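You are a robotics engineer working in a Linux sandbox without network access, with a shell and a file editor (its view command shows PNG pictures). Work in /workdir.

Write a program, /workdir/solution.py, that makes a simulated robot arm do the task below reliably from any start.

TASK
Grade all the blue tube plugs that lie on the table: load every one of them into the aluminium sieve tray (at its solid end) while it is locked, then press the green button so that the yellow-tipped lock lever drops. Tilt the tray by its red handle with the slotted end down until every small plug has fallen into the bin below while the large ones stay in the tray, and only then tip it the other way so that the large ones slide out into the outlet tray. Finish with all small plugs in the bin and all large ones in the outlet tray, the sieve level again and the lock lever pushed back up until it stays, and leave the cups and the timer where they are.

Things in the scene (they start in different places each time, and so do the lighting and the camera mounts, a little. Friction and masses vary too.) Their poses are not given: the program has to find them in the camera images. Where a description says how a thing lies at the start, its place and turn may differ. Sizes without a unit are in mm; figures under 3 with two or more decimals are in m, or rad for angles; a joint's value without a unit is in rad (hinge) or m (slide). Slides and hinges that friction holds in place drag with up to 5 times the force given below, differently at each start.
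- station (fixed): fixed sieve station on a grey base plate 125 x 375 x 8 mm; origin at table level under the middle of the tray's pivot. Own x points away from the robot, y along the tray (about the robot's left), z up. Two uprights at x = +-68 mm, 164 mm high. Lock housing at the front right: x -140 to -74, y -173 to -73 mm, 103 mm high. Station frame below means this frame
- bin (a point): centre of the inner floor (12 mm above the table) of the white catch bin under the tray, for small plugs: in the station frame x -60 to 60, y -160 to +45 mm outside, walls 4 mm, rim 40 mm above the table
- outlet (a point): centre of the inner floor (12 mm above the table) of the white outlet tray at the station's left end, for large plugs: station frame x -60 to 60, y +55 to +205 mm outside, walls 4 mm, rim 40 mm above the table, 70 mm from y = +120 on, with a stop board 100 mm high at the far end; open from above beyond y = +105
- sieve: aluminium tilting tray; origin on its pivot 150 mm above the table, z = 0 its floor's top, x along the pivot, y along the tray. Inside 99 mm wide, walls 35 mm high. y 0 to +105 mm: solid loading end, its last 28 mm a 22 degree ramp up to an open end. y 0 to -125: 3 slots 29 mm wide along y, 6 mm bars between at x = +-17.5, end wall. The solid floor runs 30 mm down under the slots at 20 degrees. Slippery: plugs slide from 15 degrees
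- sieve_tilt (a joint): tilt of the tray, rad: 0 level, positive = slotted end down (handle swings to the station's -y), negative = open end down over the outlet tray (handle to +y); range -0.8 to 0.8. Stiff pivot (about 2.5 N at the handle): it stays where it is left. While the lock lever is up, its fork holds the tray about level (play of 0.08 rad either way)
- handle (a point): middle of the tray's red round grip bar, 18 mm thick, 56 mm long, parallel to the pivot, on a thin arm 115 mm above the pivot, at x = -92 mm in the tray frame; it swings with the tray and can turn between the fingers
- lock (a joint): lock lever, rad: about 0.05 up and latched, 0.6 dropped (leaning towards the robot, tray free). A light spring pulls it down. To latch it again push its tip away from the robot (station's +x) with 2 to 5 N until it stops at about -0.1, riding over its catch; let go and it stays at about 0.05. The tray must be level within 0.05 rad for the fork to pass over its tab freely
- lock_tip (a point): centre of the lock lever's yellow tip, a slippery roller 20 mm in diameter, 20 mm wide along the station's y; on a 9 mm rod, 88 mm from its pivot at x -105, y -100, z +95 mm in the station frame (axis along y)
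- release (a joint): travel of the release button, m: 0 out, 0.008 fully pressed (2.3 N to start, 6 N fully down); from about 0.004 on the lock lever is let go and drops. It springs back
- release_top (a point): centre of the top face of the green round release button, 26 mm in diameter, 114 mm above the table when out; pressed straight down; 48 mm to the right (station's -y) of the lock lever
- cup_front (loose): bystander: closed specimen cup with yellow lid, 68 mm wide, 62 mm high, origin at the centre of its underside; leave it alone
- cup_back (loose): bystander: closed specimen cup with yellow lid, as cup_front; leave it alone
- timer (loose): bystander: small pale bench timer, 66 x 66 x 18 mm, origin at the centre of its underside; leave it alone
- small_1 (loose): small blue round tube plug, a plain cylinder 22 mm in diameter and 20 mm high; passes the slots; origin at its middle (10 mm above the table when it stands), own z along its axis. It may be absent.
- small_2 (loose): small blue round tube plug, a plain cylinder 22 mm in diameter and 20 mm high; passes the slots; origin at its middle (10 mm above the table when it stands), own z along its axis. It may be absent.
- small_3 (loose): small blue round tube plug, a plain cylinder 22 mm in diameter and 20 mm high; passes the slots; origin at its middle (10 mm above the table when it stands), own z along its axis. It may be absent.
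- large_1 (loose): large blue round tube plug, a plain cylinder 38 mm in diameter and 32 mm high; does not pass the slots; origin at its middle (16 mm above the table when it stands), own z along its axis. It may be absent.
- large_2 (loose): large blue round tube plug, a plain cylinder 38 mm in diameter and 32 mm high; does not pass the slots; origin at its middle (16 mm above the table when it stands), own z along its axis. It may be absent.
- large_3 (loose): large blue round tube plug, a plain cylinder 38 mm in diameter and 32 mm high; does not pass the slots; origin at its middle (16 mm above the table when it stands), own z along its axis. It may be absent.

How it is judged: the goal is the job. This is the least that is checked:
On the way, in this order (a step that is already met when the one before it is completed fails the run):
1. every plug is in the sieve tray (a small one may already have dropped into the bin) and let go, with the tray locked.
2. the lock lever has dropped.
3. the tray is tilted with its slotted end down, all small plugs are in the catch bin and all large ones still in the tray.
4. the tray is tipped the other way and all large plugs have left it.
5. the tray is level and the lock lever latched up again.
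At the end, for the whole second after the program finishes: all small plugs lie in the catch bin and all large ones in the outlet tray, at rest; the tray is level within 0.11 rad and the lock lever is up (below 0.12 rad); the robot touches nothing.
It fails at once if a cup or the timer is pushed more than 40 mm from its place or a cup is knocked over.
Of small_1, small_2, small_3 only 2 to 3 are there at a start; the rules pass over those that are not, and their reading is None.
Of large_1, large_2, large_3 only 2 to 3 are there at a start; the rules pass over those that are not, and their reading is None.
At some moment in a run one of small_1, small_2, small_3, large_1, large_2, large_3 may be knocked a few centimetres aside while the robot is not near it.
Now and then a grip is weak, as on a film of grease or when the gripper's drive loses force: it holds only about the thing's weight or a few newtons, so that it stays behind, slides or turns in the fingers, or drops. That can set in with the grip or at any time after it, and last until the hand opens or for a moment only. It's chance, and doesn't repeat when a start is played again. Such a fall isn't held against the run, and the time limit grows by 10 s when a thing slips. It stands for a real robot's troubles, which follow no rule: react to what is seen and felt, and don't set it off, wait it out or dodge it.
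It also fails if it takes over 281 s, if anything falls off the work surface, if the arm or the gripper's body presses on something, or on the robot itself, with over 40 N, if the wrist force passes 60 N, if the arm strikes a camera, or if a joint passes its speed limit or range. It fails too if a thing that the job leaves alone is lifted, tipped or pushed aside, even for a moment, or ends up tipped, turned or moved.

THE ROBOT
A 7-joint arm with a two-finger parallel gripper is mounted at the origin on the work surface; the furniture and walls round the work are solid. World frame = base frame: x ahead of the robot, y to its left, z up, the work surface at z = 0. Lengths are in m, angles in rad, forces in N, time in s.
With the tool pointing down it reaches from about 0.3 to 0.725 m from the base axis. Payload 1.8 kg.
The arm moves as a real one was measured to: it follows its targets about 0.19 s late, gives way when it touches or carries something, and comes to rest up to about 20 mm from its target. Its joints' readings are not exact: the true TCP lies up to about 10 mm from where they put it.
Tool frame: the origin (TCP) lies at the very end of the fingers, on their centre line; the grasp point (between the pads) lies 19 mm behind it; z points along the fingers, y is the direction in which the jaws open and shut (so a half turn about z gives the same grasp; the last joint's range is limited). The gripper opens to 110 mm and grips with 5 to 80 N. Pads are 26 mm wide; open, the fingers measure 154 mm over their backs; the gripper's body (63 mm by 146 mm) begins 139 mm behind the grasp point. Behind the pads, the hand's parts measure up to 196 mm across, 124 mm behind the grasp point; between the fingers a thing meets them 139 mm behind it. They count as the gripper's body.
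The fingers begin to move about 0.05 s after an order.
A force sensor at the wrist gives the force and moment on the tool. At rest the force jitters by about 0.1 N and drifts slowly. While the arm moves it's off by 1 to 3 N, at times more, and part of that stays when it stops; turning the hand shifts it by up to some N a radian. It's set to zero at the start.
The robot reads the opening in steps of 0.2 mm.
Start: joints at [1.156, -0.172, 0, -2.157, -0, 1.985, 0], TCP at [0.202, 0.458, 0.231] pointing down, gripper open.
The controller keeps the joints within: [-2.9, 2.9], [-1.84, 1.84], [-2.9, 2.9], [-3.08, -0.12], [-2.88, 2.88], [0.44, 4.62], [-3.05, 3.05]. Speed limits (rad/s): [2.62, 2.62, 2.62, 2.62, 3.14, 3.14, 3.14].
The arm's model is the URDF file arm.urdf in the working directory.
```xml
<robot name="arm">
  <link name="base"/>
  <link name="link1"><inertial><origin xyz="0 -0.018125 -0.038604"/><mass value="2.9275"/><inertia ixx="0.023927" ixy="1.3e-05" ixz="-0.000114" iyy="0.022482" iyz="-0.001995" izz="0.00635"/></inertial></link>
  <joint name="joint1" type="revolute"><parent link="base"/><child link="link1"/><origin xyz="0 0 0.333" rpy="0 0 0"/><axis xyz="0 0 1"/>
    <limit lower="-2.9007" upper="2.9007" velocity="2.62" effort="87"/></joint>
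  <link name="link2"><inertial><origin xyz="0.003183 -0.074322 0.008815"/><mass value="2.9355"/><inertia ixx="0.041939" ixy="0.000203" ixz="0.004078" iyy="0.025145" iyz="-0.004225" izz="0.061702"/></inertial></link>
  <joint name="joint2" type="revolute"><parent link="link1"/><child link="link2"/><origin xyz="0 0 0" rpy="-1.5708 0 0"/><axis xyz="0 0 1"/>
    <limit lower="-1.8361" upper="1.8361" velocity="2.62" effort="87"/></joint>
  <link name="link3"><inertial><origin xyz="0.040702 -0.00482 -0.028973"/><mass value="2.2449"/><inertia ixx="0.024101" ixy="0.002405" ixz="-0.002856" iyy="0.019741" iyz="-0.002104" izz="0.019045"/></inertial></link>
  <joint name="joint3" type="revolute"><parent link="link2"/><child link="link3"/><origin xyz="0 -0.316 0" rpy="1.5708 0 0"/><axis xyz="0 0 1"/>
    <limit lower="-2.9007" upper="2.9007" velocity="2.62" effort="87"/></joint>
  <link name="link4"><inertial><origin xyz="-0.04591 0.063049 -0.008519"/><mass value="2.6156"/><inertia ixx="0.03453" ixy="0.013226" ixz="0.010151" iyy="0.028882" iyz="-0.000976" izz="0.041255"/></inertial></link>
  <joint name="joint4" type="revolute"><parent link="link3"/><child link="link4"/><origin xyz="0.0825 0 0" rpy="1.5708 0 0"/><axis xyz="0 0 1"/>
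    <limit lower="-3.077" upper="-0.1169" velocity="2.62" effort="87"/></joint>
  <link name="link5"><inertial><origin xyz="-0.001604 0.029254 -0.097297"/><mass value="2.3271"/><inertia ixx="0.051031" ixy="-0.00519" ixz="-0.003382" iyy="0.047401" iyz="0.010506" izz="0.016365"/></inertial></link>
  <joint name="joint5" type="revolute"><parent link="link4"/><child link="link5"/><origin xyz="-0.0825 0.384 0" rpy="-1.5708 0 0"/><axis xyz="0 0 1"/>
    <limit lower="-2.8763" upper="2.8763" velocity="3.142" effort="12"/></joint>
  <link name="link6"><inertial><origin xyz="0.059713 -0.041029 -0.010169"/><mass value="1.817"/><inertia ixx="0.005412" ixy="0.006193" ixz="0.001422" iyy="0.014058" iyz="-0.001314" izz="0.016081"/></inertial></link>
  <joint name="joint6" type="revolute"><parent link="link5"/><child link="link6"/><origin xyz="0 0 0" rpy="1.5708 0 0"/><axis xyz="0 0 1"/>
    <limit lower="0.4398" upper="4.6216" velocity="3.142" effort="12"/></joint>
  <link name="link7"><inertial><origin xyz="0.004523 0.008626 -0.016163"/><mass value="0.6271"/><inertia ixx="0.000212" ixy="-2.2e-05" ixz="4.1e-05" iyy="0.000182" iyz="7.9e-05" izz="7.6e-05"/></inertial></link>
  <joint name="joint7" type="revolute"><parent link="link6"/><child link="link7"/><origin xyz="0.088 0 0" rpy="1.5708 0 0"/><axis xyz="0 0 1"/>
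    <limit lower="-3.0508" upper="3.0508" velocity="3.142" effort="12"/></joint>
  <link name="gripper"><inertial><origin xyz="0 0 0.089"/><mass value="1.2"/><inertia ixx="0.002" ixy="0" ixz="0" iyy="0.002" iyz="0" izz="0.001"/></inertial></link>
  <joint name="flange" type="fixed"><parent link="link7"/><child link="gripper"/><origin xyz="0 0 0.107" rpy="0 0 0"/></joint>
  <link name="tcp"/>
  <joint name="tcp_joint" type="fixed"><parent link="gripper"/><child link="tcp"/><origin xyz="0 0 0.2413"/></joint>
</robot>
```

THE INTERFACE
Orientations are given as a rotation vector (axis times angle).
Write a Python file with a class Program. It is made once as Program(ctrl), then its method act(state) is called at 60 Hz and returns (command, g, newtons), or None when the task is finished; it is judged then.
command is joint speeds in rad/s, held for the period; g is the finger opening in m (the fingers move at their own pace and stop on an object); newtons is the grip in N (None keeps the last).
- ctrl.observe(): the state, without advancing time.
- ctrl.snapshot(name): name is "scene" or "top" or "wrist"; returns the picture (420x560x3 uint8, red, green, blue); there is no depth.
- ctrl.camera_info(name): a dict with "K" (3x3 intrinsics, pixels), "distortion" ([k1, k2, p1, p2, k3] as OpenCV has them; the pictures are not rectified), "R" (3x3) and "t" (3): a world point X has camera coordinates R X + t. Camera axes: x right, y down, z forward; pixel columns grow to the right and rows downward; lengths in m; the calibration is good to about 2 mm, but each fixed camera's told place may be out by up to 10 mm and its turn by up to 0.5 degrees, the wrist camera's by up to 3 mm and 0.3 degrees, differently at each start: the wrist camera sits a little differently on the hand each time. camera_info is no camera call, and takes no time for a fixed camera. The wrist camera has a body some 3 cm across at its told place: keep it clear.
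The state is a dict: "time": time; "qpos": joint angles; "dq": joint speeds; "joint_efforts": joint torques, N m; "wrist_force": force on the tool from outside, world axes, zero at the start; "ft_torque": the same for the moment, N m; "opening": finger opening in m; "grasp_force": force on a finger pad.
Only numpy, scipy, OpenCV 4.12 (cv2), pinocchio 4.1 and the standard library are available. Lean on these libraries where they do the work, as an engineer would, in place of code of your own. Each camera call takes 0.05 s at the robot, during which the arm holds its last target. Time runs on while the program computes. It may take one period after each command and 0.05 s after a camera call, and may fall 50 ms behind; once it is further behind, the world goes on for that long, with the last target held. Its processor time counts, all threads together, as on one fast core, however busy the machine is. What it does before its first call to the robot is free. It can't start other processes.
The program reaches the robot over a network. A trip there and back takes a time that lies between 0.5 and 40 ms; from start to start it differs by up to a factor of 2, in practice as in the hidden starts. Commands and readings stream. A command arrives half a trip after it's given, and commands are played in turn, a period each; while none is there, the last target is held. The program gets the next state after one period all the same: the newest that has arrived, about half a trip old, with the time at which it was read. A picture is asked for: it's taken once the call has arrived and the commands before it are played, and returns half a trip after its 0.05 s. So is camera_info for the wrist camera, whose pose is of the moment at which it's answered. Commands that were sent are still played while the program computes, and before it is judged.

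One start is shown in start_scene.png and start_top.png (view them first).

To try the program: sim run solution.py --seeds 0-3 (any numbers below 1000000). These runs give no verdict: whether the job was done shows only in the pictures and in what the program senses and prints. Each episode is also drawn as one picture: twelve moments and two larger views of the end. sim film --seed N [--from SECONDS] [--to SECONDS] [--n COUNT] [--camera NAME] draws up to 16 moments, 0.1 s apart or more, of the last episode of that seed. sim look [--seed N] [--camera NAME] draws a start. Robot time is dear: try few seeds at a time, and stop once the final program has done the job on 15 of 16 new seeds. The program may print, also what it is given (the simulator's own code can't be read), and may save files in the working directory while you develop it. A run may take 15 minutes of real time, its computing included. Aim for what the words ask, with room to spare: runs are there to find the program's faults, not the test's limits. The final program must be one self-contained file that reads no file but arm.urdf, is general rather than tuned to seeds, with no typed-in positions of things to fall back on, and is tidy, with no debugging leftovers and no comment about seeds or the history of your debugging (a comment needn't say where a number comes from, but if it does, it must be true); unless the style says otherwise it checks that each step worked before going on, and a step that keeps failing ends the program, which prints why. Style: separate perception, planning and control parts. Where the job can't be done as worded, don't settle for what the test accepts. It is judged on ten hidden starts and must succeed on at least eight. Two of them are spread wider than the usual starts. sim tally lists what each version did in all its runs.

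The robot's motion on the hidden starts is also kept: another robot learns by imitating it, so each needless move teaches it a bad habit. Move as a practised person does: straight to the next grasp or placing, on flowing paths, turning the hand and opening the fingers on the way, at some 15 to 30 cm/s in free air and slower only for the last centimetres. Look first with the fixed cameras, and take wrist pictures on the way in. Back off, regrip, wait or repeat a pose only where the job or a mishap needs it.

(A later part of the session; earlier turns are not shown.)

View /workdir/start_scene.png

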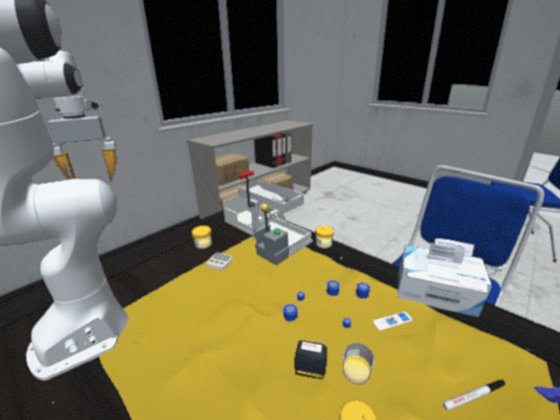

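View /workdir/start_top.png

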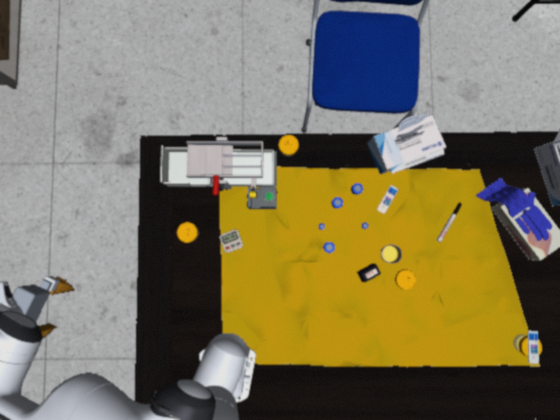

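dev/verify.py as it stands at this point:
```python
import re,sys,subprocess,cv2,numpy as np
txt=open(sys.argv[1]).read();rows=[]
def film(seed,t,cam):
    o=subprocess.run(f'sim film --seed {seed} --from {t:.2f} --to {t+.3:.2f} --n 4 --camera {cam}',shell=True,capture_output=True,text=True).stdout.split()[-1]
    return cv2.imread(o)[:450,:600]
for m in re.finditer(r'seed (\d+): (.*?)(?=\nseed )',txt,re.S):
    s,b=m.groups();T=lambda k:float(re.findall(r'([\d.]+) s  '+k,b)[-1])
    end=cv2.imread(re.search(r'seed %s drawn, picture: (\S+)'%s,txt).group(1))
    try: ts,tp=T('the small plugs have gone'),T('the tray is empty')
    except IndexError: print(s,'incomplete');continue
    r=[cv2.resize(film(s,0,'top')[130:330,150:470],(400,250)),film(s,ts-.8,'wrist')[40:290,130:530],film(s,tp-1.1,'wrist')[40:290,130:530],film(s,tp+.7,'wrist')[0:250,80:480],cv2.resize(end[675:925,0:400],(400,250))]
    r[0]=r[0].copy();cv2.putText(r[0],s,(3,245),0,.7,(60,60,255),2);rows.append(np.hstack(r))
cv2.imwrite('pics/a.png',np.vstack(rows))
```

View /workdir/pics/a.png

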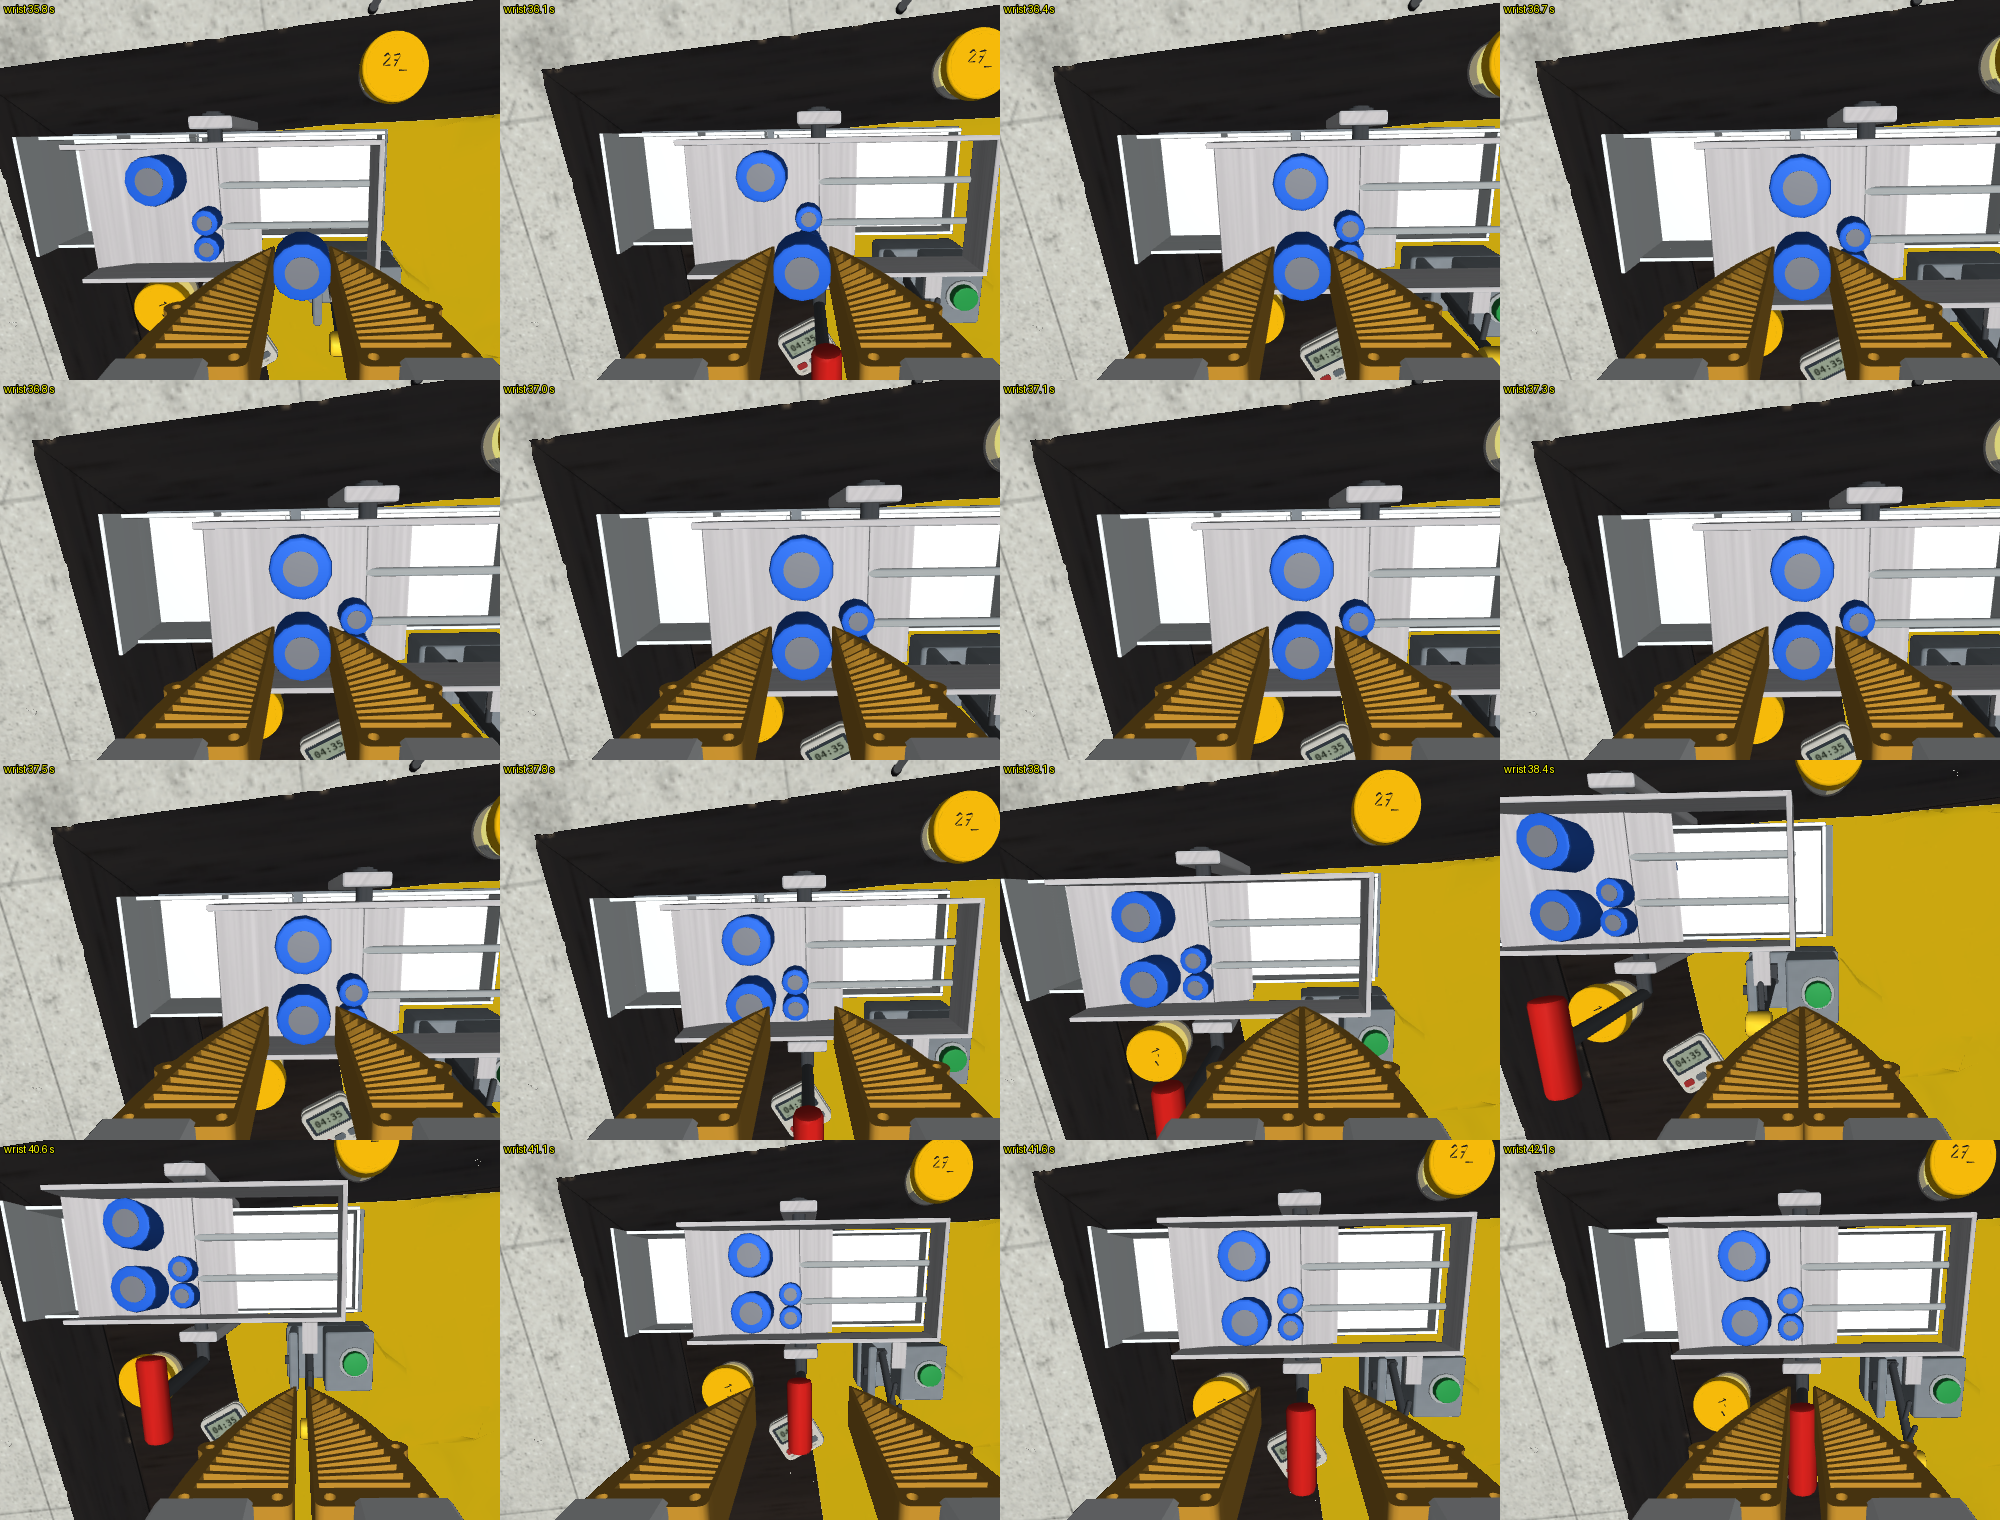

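```bash
cd /workdir && python3 - <<'EOF'
import subprocess,cv2,numpy as np,sys
def film(seed,t0,t1,cam):
    o=subprocess.run(f'sim film --seed {seed} --from {t0:.2f} --to {t1:.2f} --n 4 --camera {cam}',shell=True,capture_output=True,text=True).stdout.split()[-1]
    im=cv2.imread(o);return [im[r:r+450,c:c+600] for r in(0,450) for c in(0,600)]
z=lambda f:cv2.resize(f,(480,320),interpolation=cv2.INTER_CUBIC)
rows=[np.hstack([z(f[160:260,165:315]) for f in film(101,31,34.6,'top')]),np.hstack([z(f[170:290,220:400]) for f in film(101,31,34.6,'scene')]),np.hstack([z(f[30:270,0:360]) for f in film(101,38.4,39.3,'wrist')]),np.hstack([z(f[30:270,0:360]) for f in film(101,34.9,35.5,'wrist')])]
cv2.imwrite('pics/a.png',np.vstack(rows))
EOF
sim run solution.py --seeds 108-111 | tee /tmp/v3.txt
```

View /workdir/pics/a.png

```text
seed 108: ran (51.26 s)
  peaks (forces smoothed over 0.04 s; joint_speed as a share of its limit): {'wrist_N': 11.87, 'joint_speed': 0.31}
  printed:
       0.1 s  found 3 small and 2 large plugs
       8.8 s  loaded a small plug
      15.6 s  loaded a small plug
      22.5 s  loaded a small plug
      29.0 s  loaded a large plug
      36.2 s  loaded a large plug
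      39.2 s  the lock lever has dropped
      43.3 s  the small plugs have gone through
      45.9 s  the tray is empty; 2 plugs are in view in the outlet tray
      49.9 s  the sieve is locked, -0.000 rad off level
      50.0 s  done
seed 109: ran (47.01 s)
  peaks (forces smoothed over 0.04 s; joint_speed as a share of its limit): {'wrist_N': 17.87, 'joint_speed': 0.28}
  printed:
       0.1 s  found 2 small and 2 large plugs
       8.4 s  loaded a small plug
      12.4 s  the small plug slipped out of the fingers
      18.1 s  loaded a small plug
      24.9 s  loaded a large plug
      32.0 s  loaded a large plug
      35.0 s  the lock lever has dropped
      39.1 s  the small plugs have gone through
      41.6 s  the tray is empty; 2 plugs are in view in the outlet tray
      45.7 s  the sieve is locked, -0.005 rad off level
      45.7 s  done
seed 110: ran (44.69 s)
  peaks (forces smoothed over 0.04 s; joint_speed as a share of its limit): {'wrist_N': 17.37, 'joint_speed': 0.4}
  printed:
       0.2 s  found 2 small and 2 large plugs
       8.5 s  loaded a small plug
      15.6 s  loaded a small plug
      22.0 s  loaded a large plug
      29.6 s  loaded a large plug
      32.6 s  the lock lever has dropped
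      36.7 s  the small plugs have gone through
      39.3 s  the tray is empty; 2 plugs are in view in the outlet tray
      43.3 s  the sieve is locked, 0.002 rad off level
      43.4 s  done
seed 111: ran (50.63 s)
  peaks (forces smoothed over 0.04 s; joint_speed as a share of its limit): {'wrist_N': 12.11, 'joint_speed': 0.32}
  printed:
       0.2 s  found 2 small and 3 large plugs
       8.6 s  loaded a small plug
      15.6 s  loaded a small plug
      22.0 s  loaded a large plug
      28.5 s  loaded a large plug
      35.6 s  loaded a large plug
      38.6 s  the lock lever has dropped
      42.7 s  the small plugs have gone through
      45.3 s  the tray is empty; 3 plugs are in view in the outlet tray
      49.3 s  the sieve is locked, 0.012 rad off level
      49.3 s  done
seed 108 drawn, picture: /workdir/pics/film_70_108.png
seed 109 drawn, picture: /workdir/pics/film_70_109.png
seed 110 drawn, picture: /workdir/pics/film_70_110.png
seed 111 drawn, picture: /workdir/pics/film_70_111.png
4 run
```

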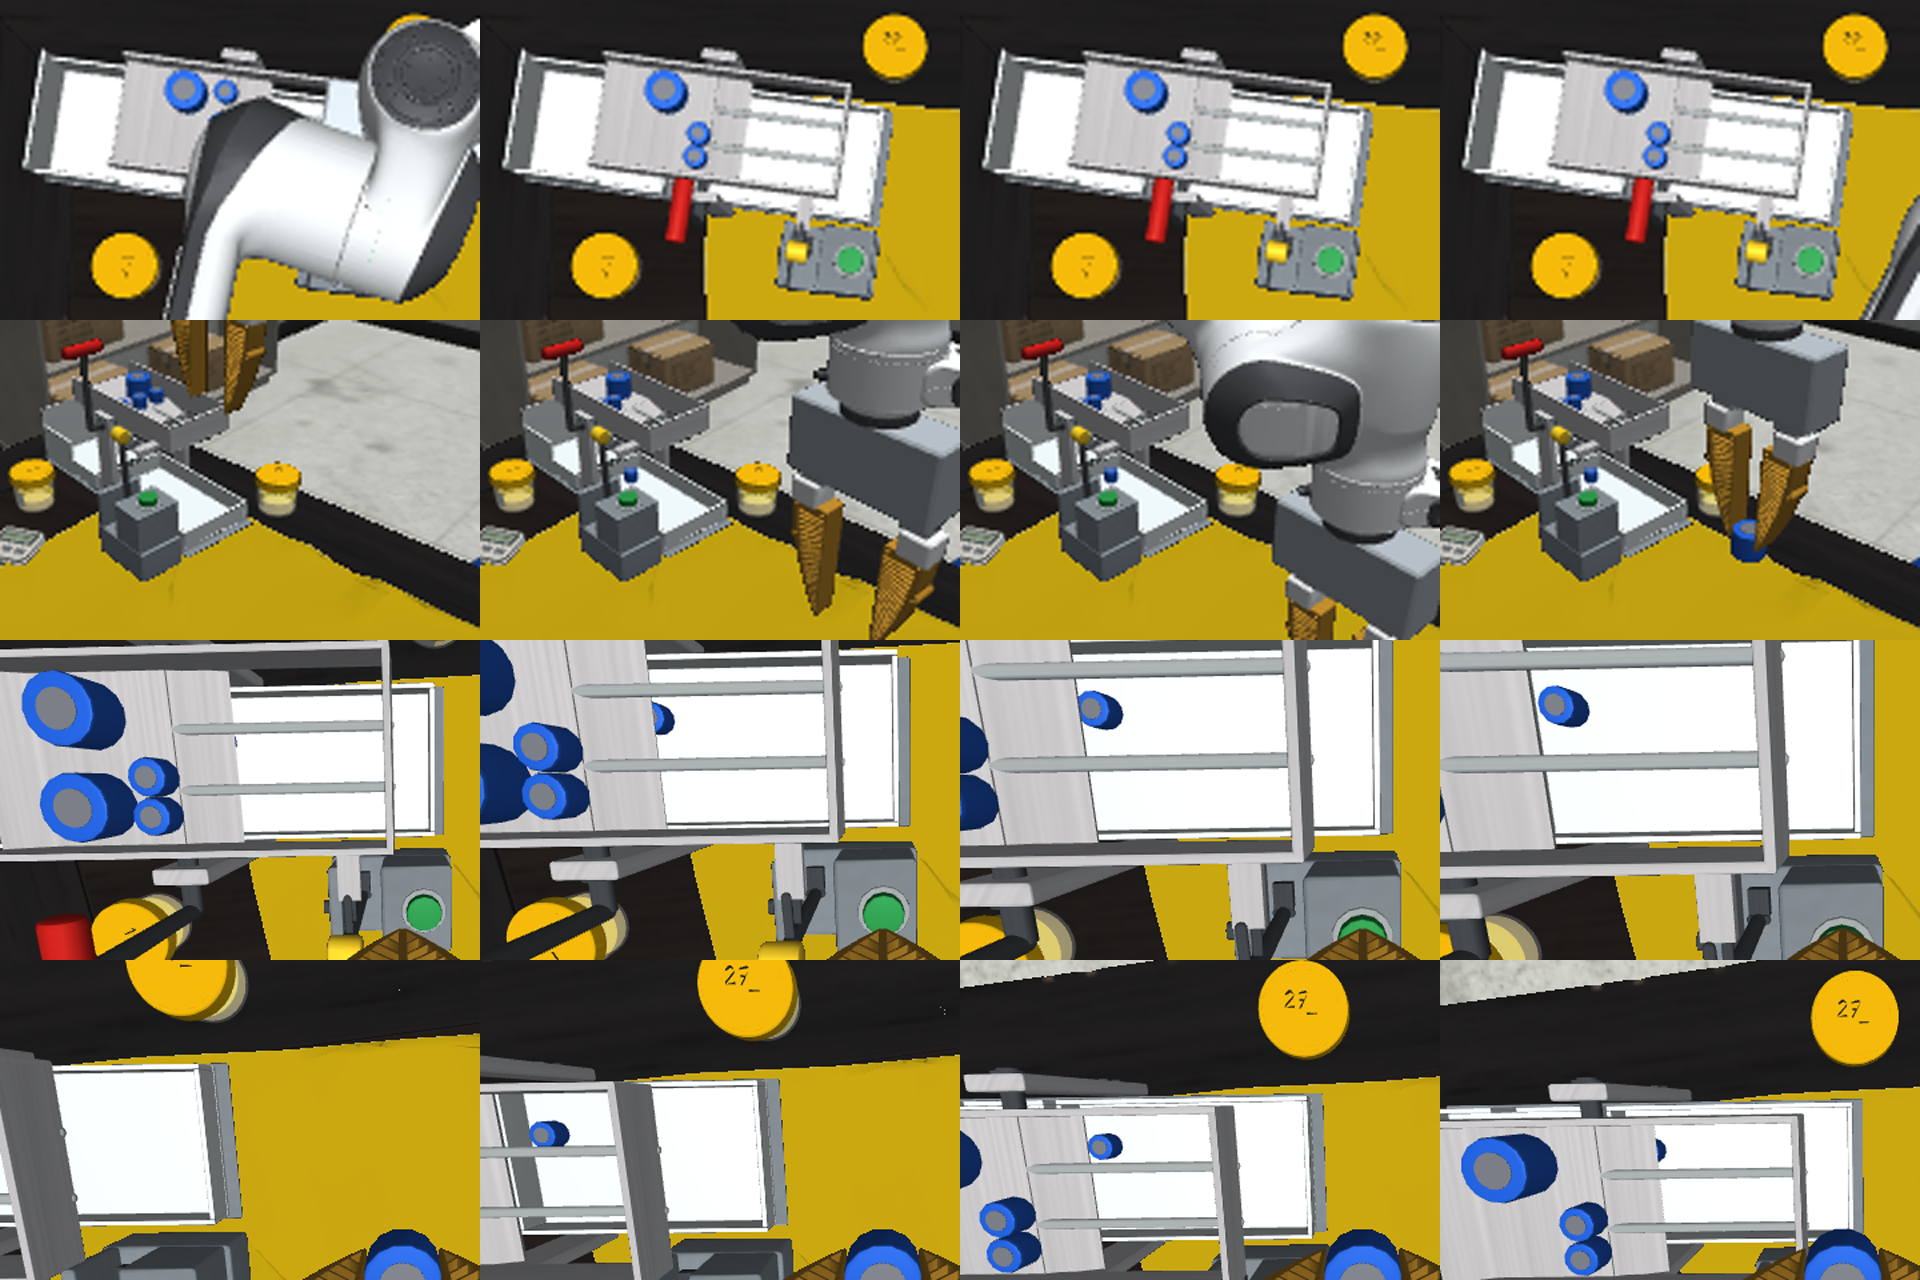

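```bash
cd /workdir && sim run solution.py --seeds 112-115 | tee /tmp/v4.txt; python3 dev/verify.py /tmp/v3.txt; cp pics/a.png pics/b.png; python3 dev/verify.py /tmp/v4.txt
```

View /workdir/pics/b.png

View /workdir/pics/a.png

```text
seed 112: ran (50.77 s)
  peaks (forces smoothed over 0.04 s; joint_speed as a share of its limit): {'wrist_N': 16.29, 'joint_speed': 0.42}
  printed:
       0.1 s  found 3 small and 2 large plugs
       8.4 s  loaded a small plug
      14.8 s  loaded a small plug
      21.8 s  loaded a small plug
      28.4 s  loaded a large plug
      35.8 s  loaded a large plug
      38.8 s  the lock lever has dropped
      42.8 s  the small plugs have gone through
      45.4 s  the tray is empty; 2 plugs are in view in the outlet tray
      49.4 s  the sieve is locked, -0.010 rad off level
      49.5 s  done
seed 113: ran (53.58 s)
  peaks (forces smoothed over 0.04 s; joint_speed as a share of its limit): {'wrist_N': 18.4, 'joint_speed': 0.44}
  printed:
       0.1 s  found 3 small and 2 large plugs
       6.4 s  the small plug slipped out of the fingers
      11.9 s  loaded a small plug
      18.7 s  loaded a small plug
      25.6 s  loaded a small plug
      32.1 s  loaded a large plug
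      38.6 s  loaded a large plug
      41.6 s  the lock lever has dropped
      45.7 s  the small plugs have gone through
      48.2 s  the tray is empty; 2 plugs are in view in the outlet tray
      52.2 s  the sieve is locked, 0.006 rad off level
      52.3 s  done
seed 114: ran (51.86 s)
  peaks (forces smoothed over 0.04 s; joint_speed as a share of its limit): {'wrist_N': 12.7, 'joint_speed': 0.51}
  printed:
       0.2 s  found 3 small and 2 large plugs
       8.8 s  loaded a small plug
      15.8 s  loaded a small plug
      22.7 s  loaded a small plug
      29.7 s  loaded a large plug
      36.8 s  loaded a large plug
      39.8 s  the lock lever has dropped
      43.9 s  the small plugs have gone through
      46.5 s  the tray is empty; 2 plugs are in view in the outlet tray
      50.5 s  the sieve is locked, 0.011 rad off level
      50.6 s  done
seed 115: ran (51.77 s)
  peaks (forces smoothed over 0.04 s; joint_speed as a share of its limit): {'wrist_N': 14.42, 'joint_speed': 0.42}
  printed:
       0.1 s  found 3 small and 2 large plugs
       8.9 s  loaded a small plug
      16.3 s  loaded a small plug
      23.6 s  loaded a small plug
      30.1 s  loaded a large plug
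      36.4 s  touched down 17 mm early
      36.8 s  loaded a large plug
      39.7 s  the lock lever has dropped
      43.8 s  the small plugs have gone through
      46.4 s  the tray is empty; 2 plugs are in view in the outlet tray
      50.4 s  the sieve is locked, 0.008 rad off level
      50.5 s  done
seed 112 drawn, picture: /workdir/pics/film_74_112.png
seed 113 drawn, picture: /workdir/pics/film_74_113.png
seed 114 drawn, picture: /workdir/pics/film_74_114.png
seed 115 drawn, picture: /workdir/pics/film_74_115.png
4 run
```

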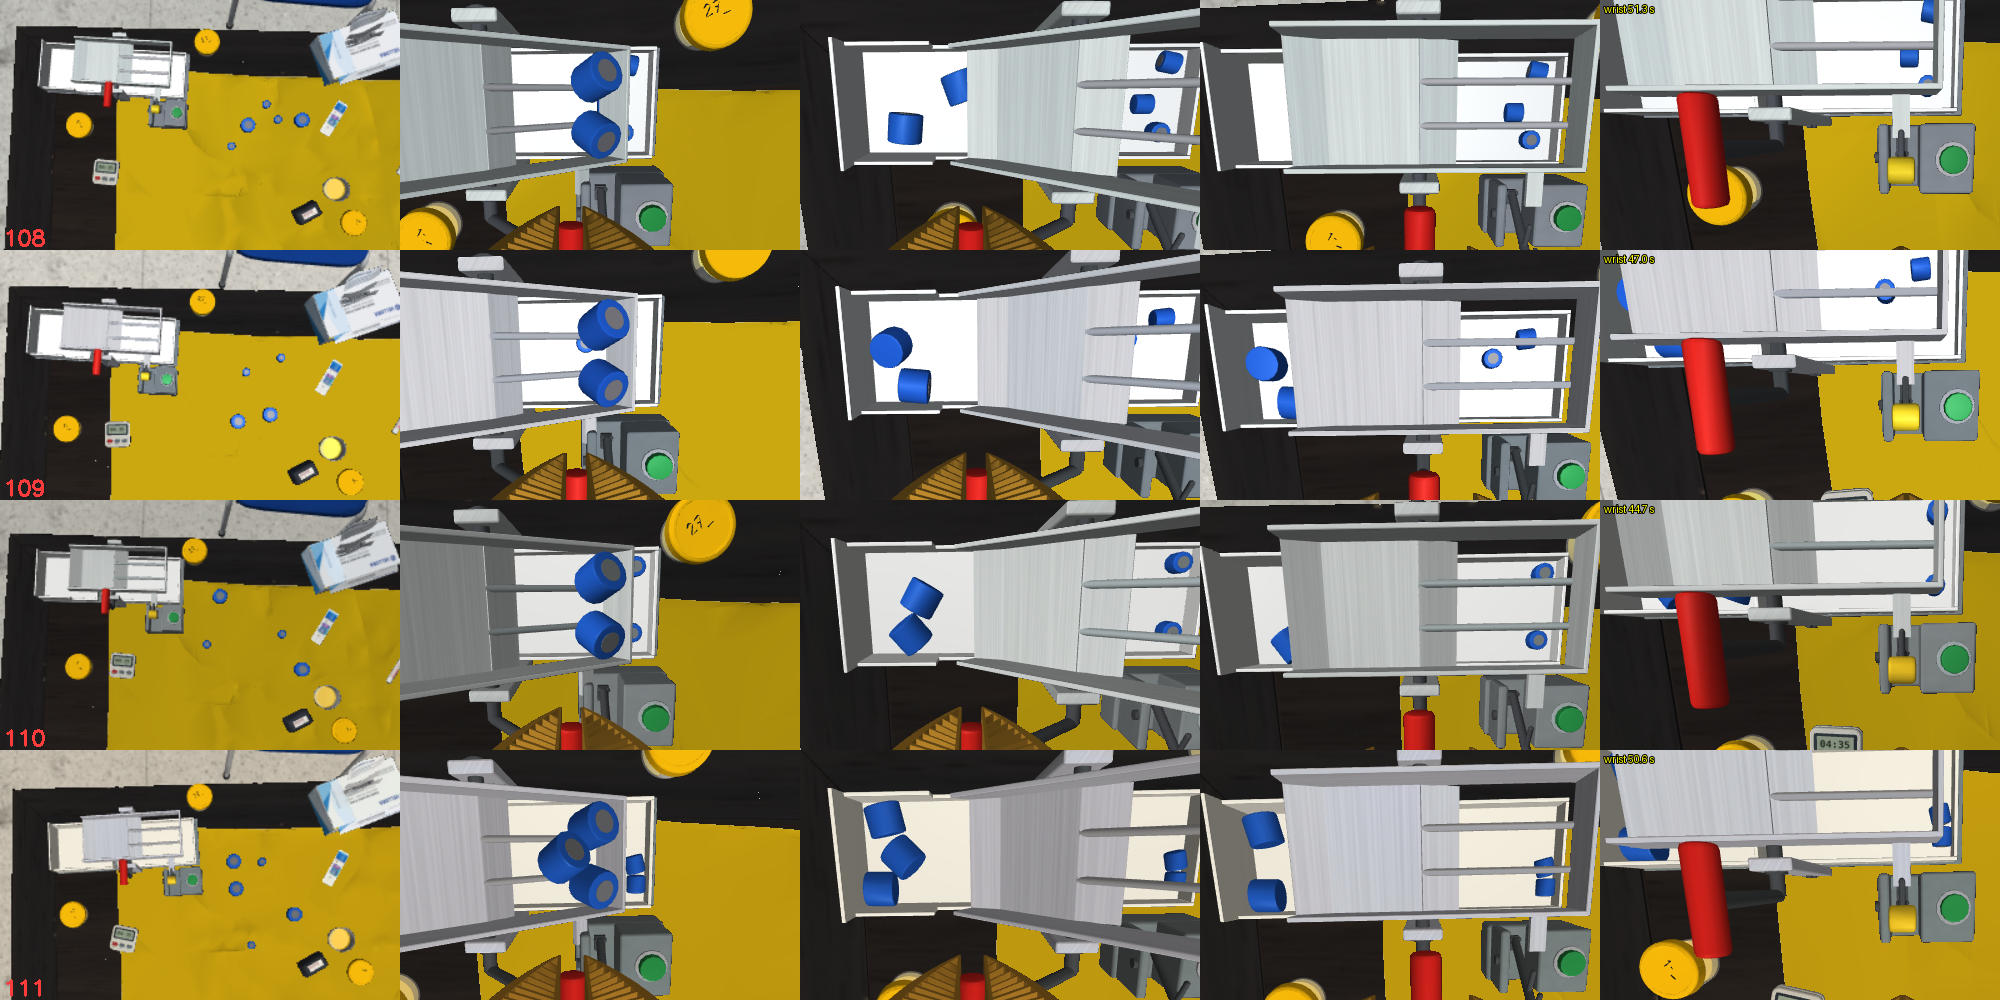

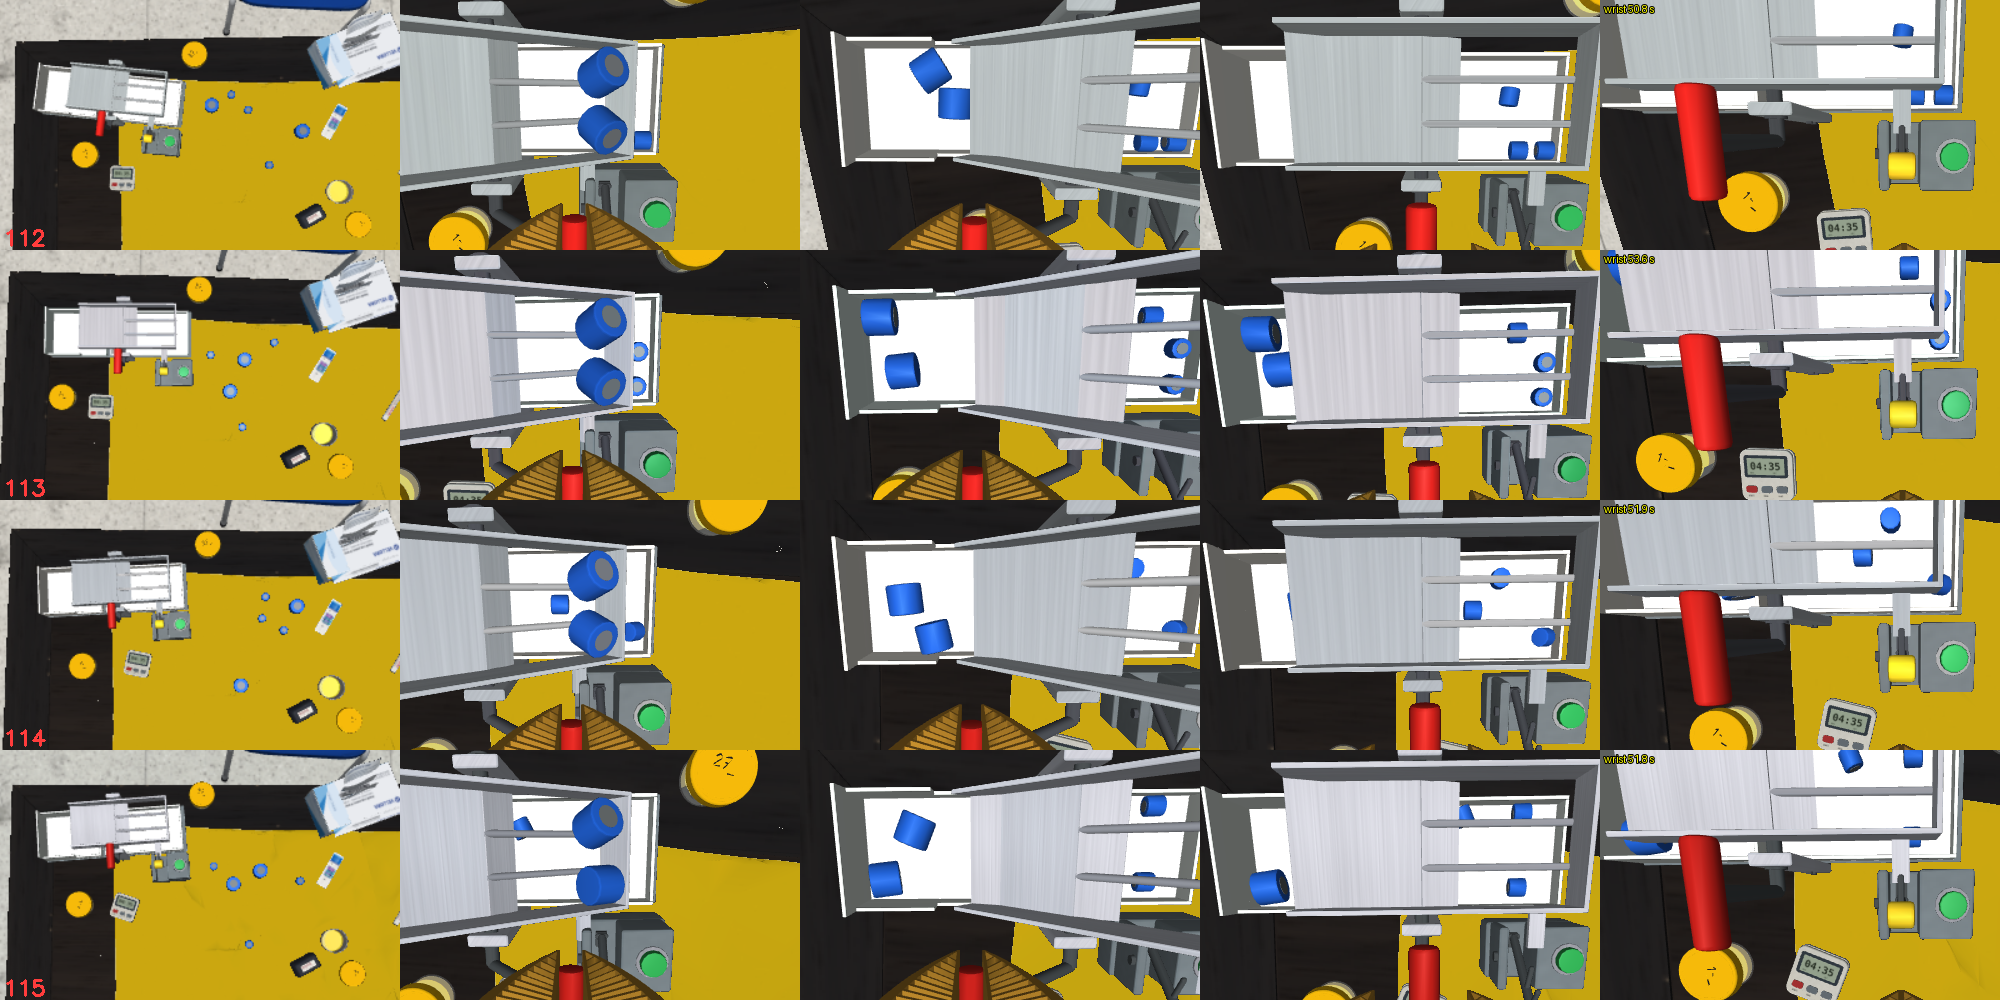

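```bash
cd /workdir && python3 dev/strip.py 115 wrist 33.0:35.4 35.7:36.6 36.8:37.7; python3 - <<'EOF'
import re,subprocess,cv2,numpy as np
txt=''.join(open(f'/tmp/v{i}.txt').read() for i in(1,2,3,4))
for s,T in re.findall(r'seed (\d+): ran \(([\d.]+)',txt):
    T=float(T);out=[]
    for cam in('wrist','scene'):
        o=subprocess.run(f'sim film --seed {s} --from {T-1:.2f} --to {T-.05:.2f} --n 4 --camera {cam}',shell=True,capture_output=True,text=True).stdout.split()[-1]
        im=cv2.imread(o);m=[cv2.inRange(cv2.cvtColor(f,cv2.COLOR_BGR2HSV),(100,120,50),(124,255,255)) for f in(im[:450,:600],im[450:,600:])]
        d=cv2.morphologyEx(m[0]^m[1],cv2.MORPH_OPEN,np.ones((3,3) if cam=='wrist' else (2,2),np.uint8));out.append(int((d>0).sum()))
    print(s,out,end='; ')
EOF
echo; sim tally | tail -6; md5sum solution.py; grep -n -i "seed\|debug\|pickle\|open(" solution.py
```

View /workdir/pics/a.png

```text
100 [0, 0]; 101 [0, 0]; 102 [0, 0]; 103 [0, 0]; 104 [0, 0]; 105 [0, 0]; 106 [0, 0]; 107 [0, 0]; 108 [0, 0]; 109 [0, 0]; 110 [0, 0]; 111 [0, 0]; 112 [0, 0]; 113 [0, 0]; 114 [0, 0]; 115 [0, 0]; 
version 7, dev/d.py: 8 runs, on seeds 3,11-12,17,19,21,25-26; peak wrist force 22 N, highest fall 101 mm, largest shift of a thing to be left alone 0 mm
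version 8, dev/d.py: 6 runs, on seeds 1,3,12,19,25-26; peak wrist force 19 N, highest fall 99 mm, largest shift of a thing to be left alone 0 mm
version 9, dev/d.py: 1 runs, on seeds 12; peak wrist force 18 N, highest fall 134 mm, largest shift of a thing to be left alone 0 mm
version 10, dev/d.py: 1 runs, on seeds 25; peak wrist force 14 N, highest fall 134 mm, largest shift of a thing to be left alone 0 mm
version 11, dev/d.py: 1 runs, on seeds 19; peak wrist force 12 N, highest fall 87 mm, largest shift of a thing to be left alone 0 mm
version 12, solution.py as it stands: 16 runs, on seeds 100-115; peak wrist force 18 N, highest fall 100 mm, largest shift of a thing to be left alone 0 mm
326712ca05c8620ce4492e213da5541a  solution.py
```

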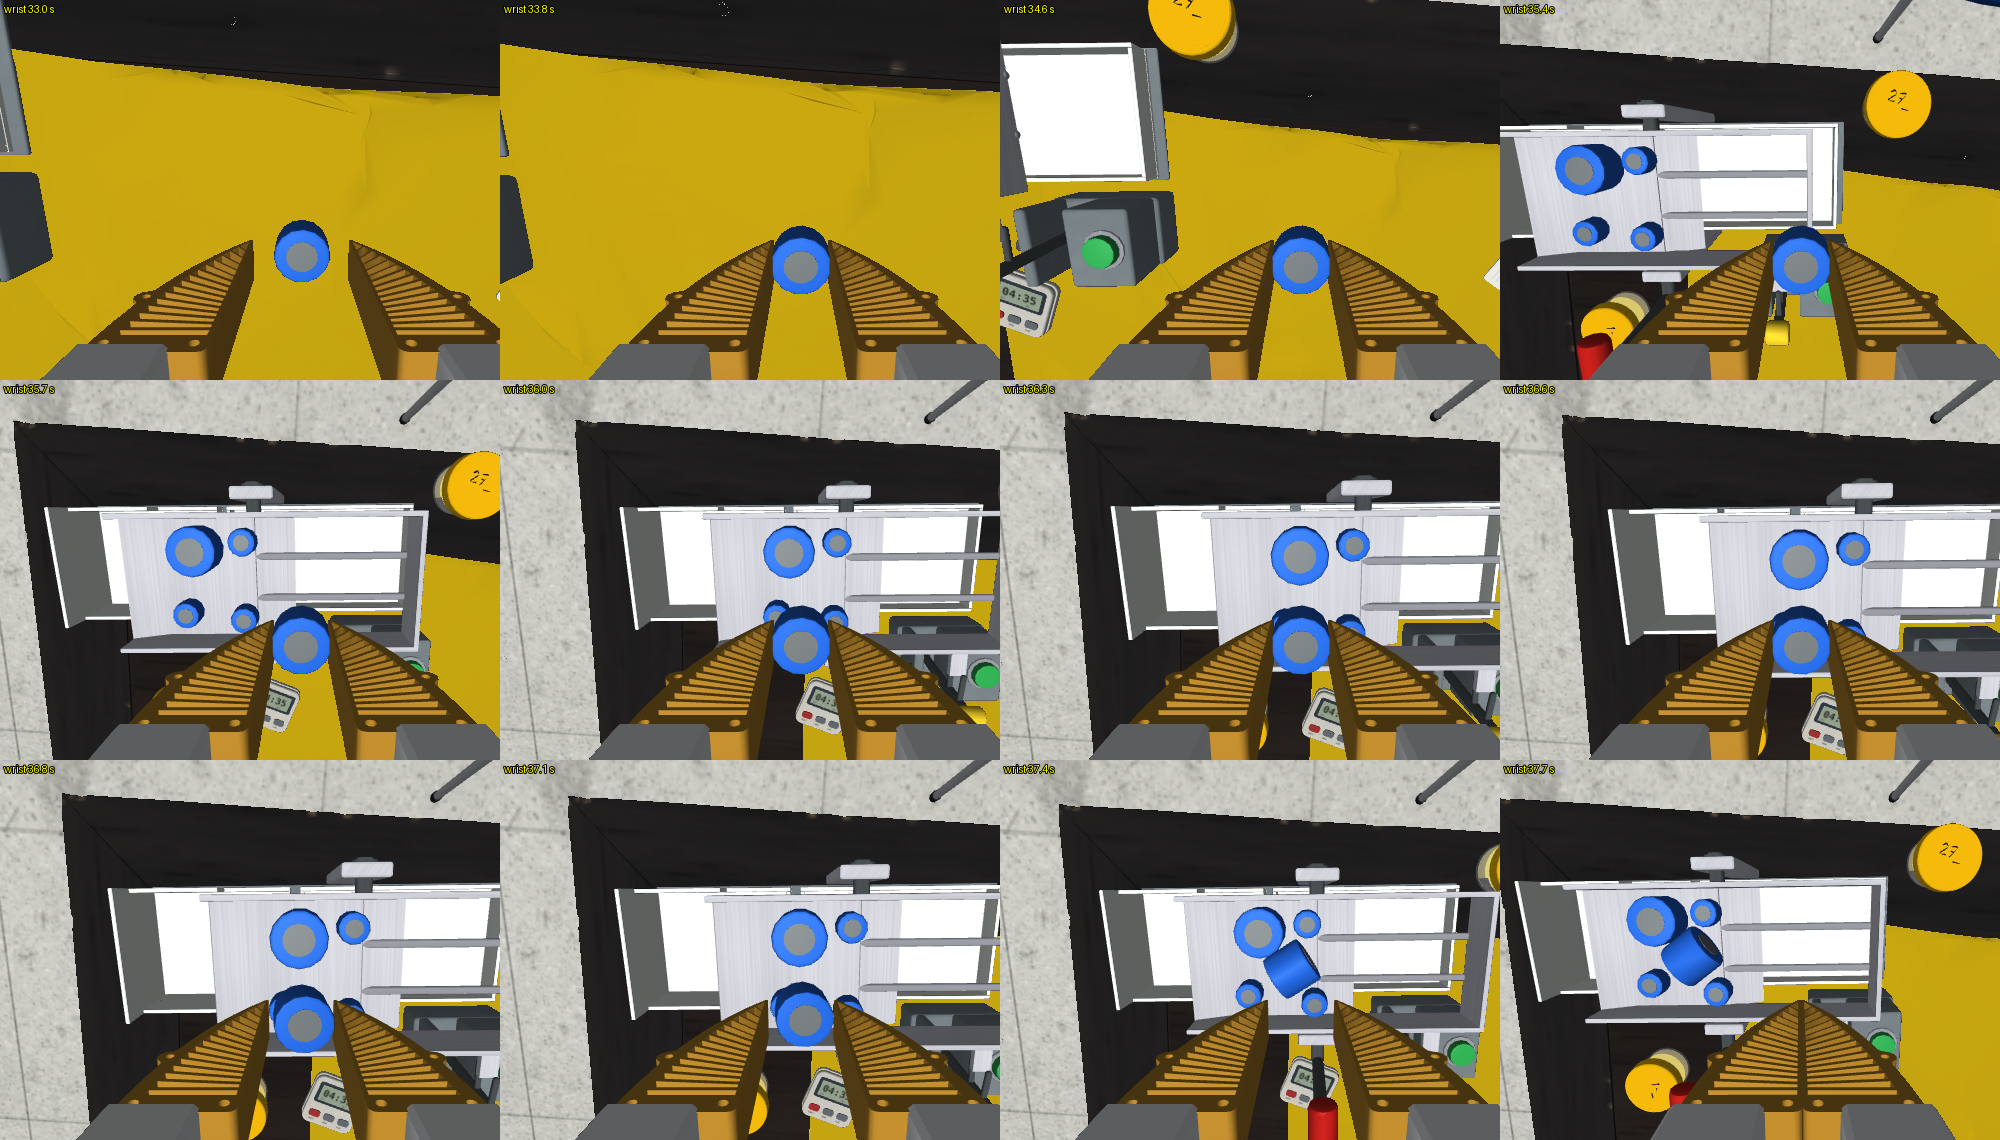

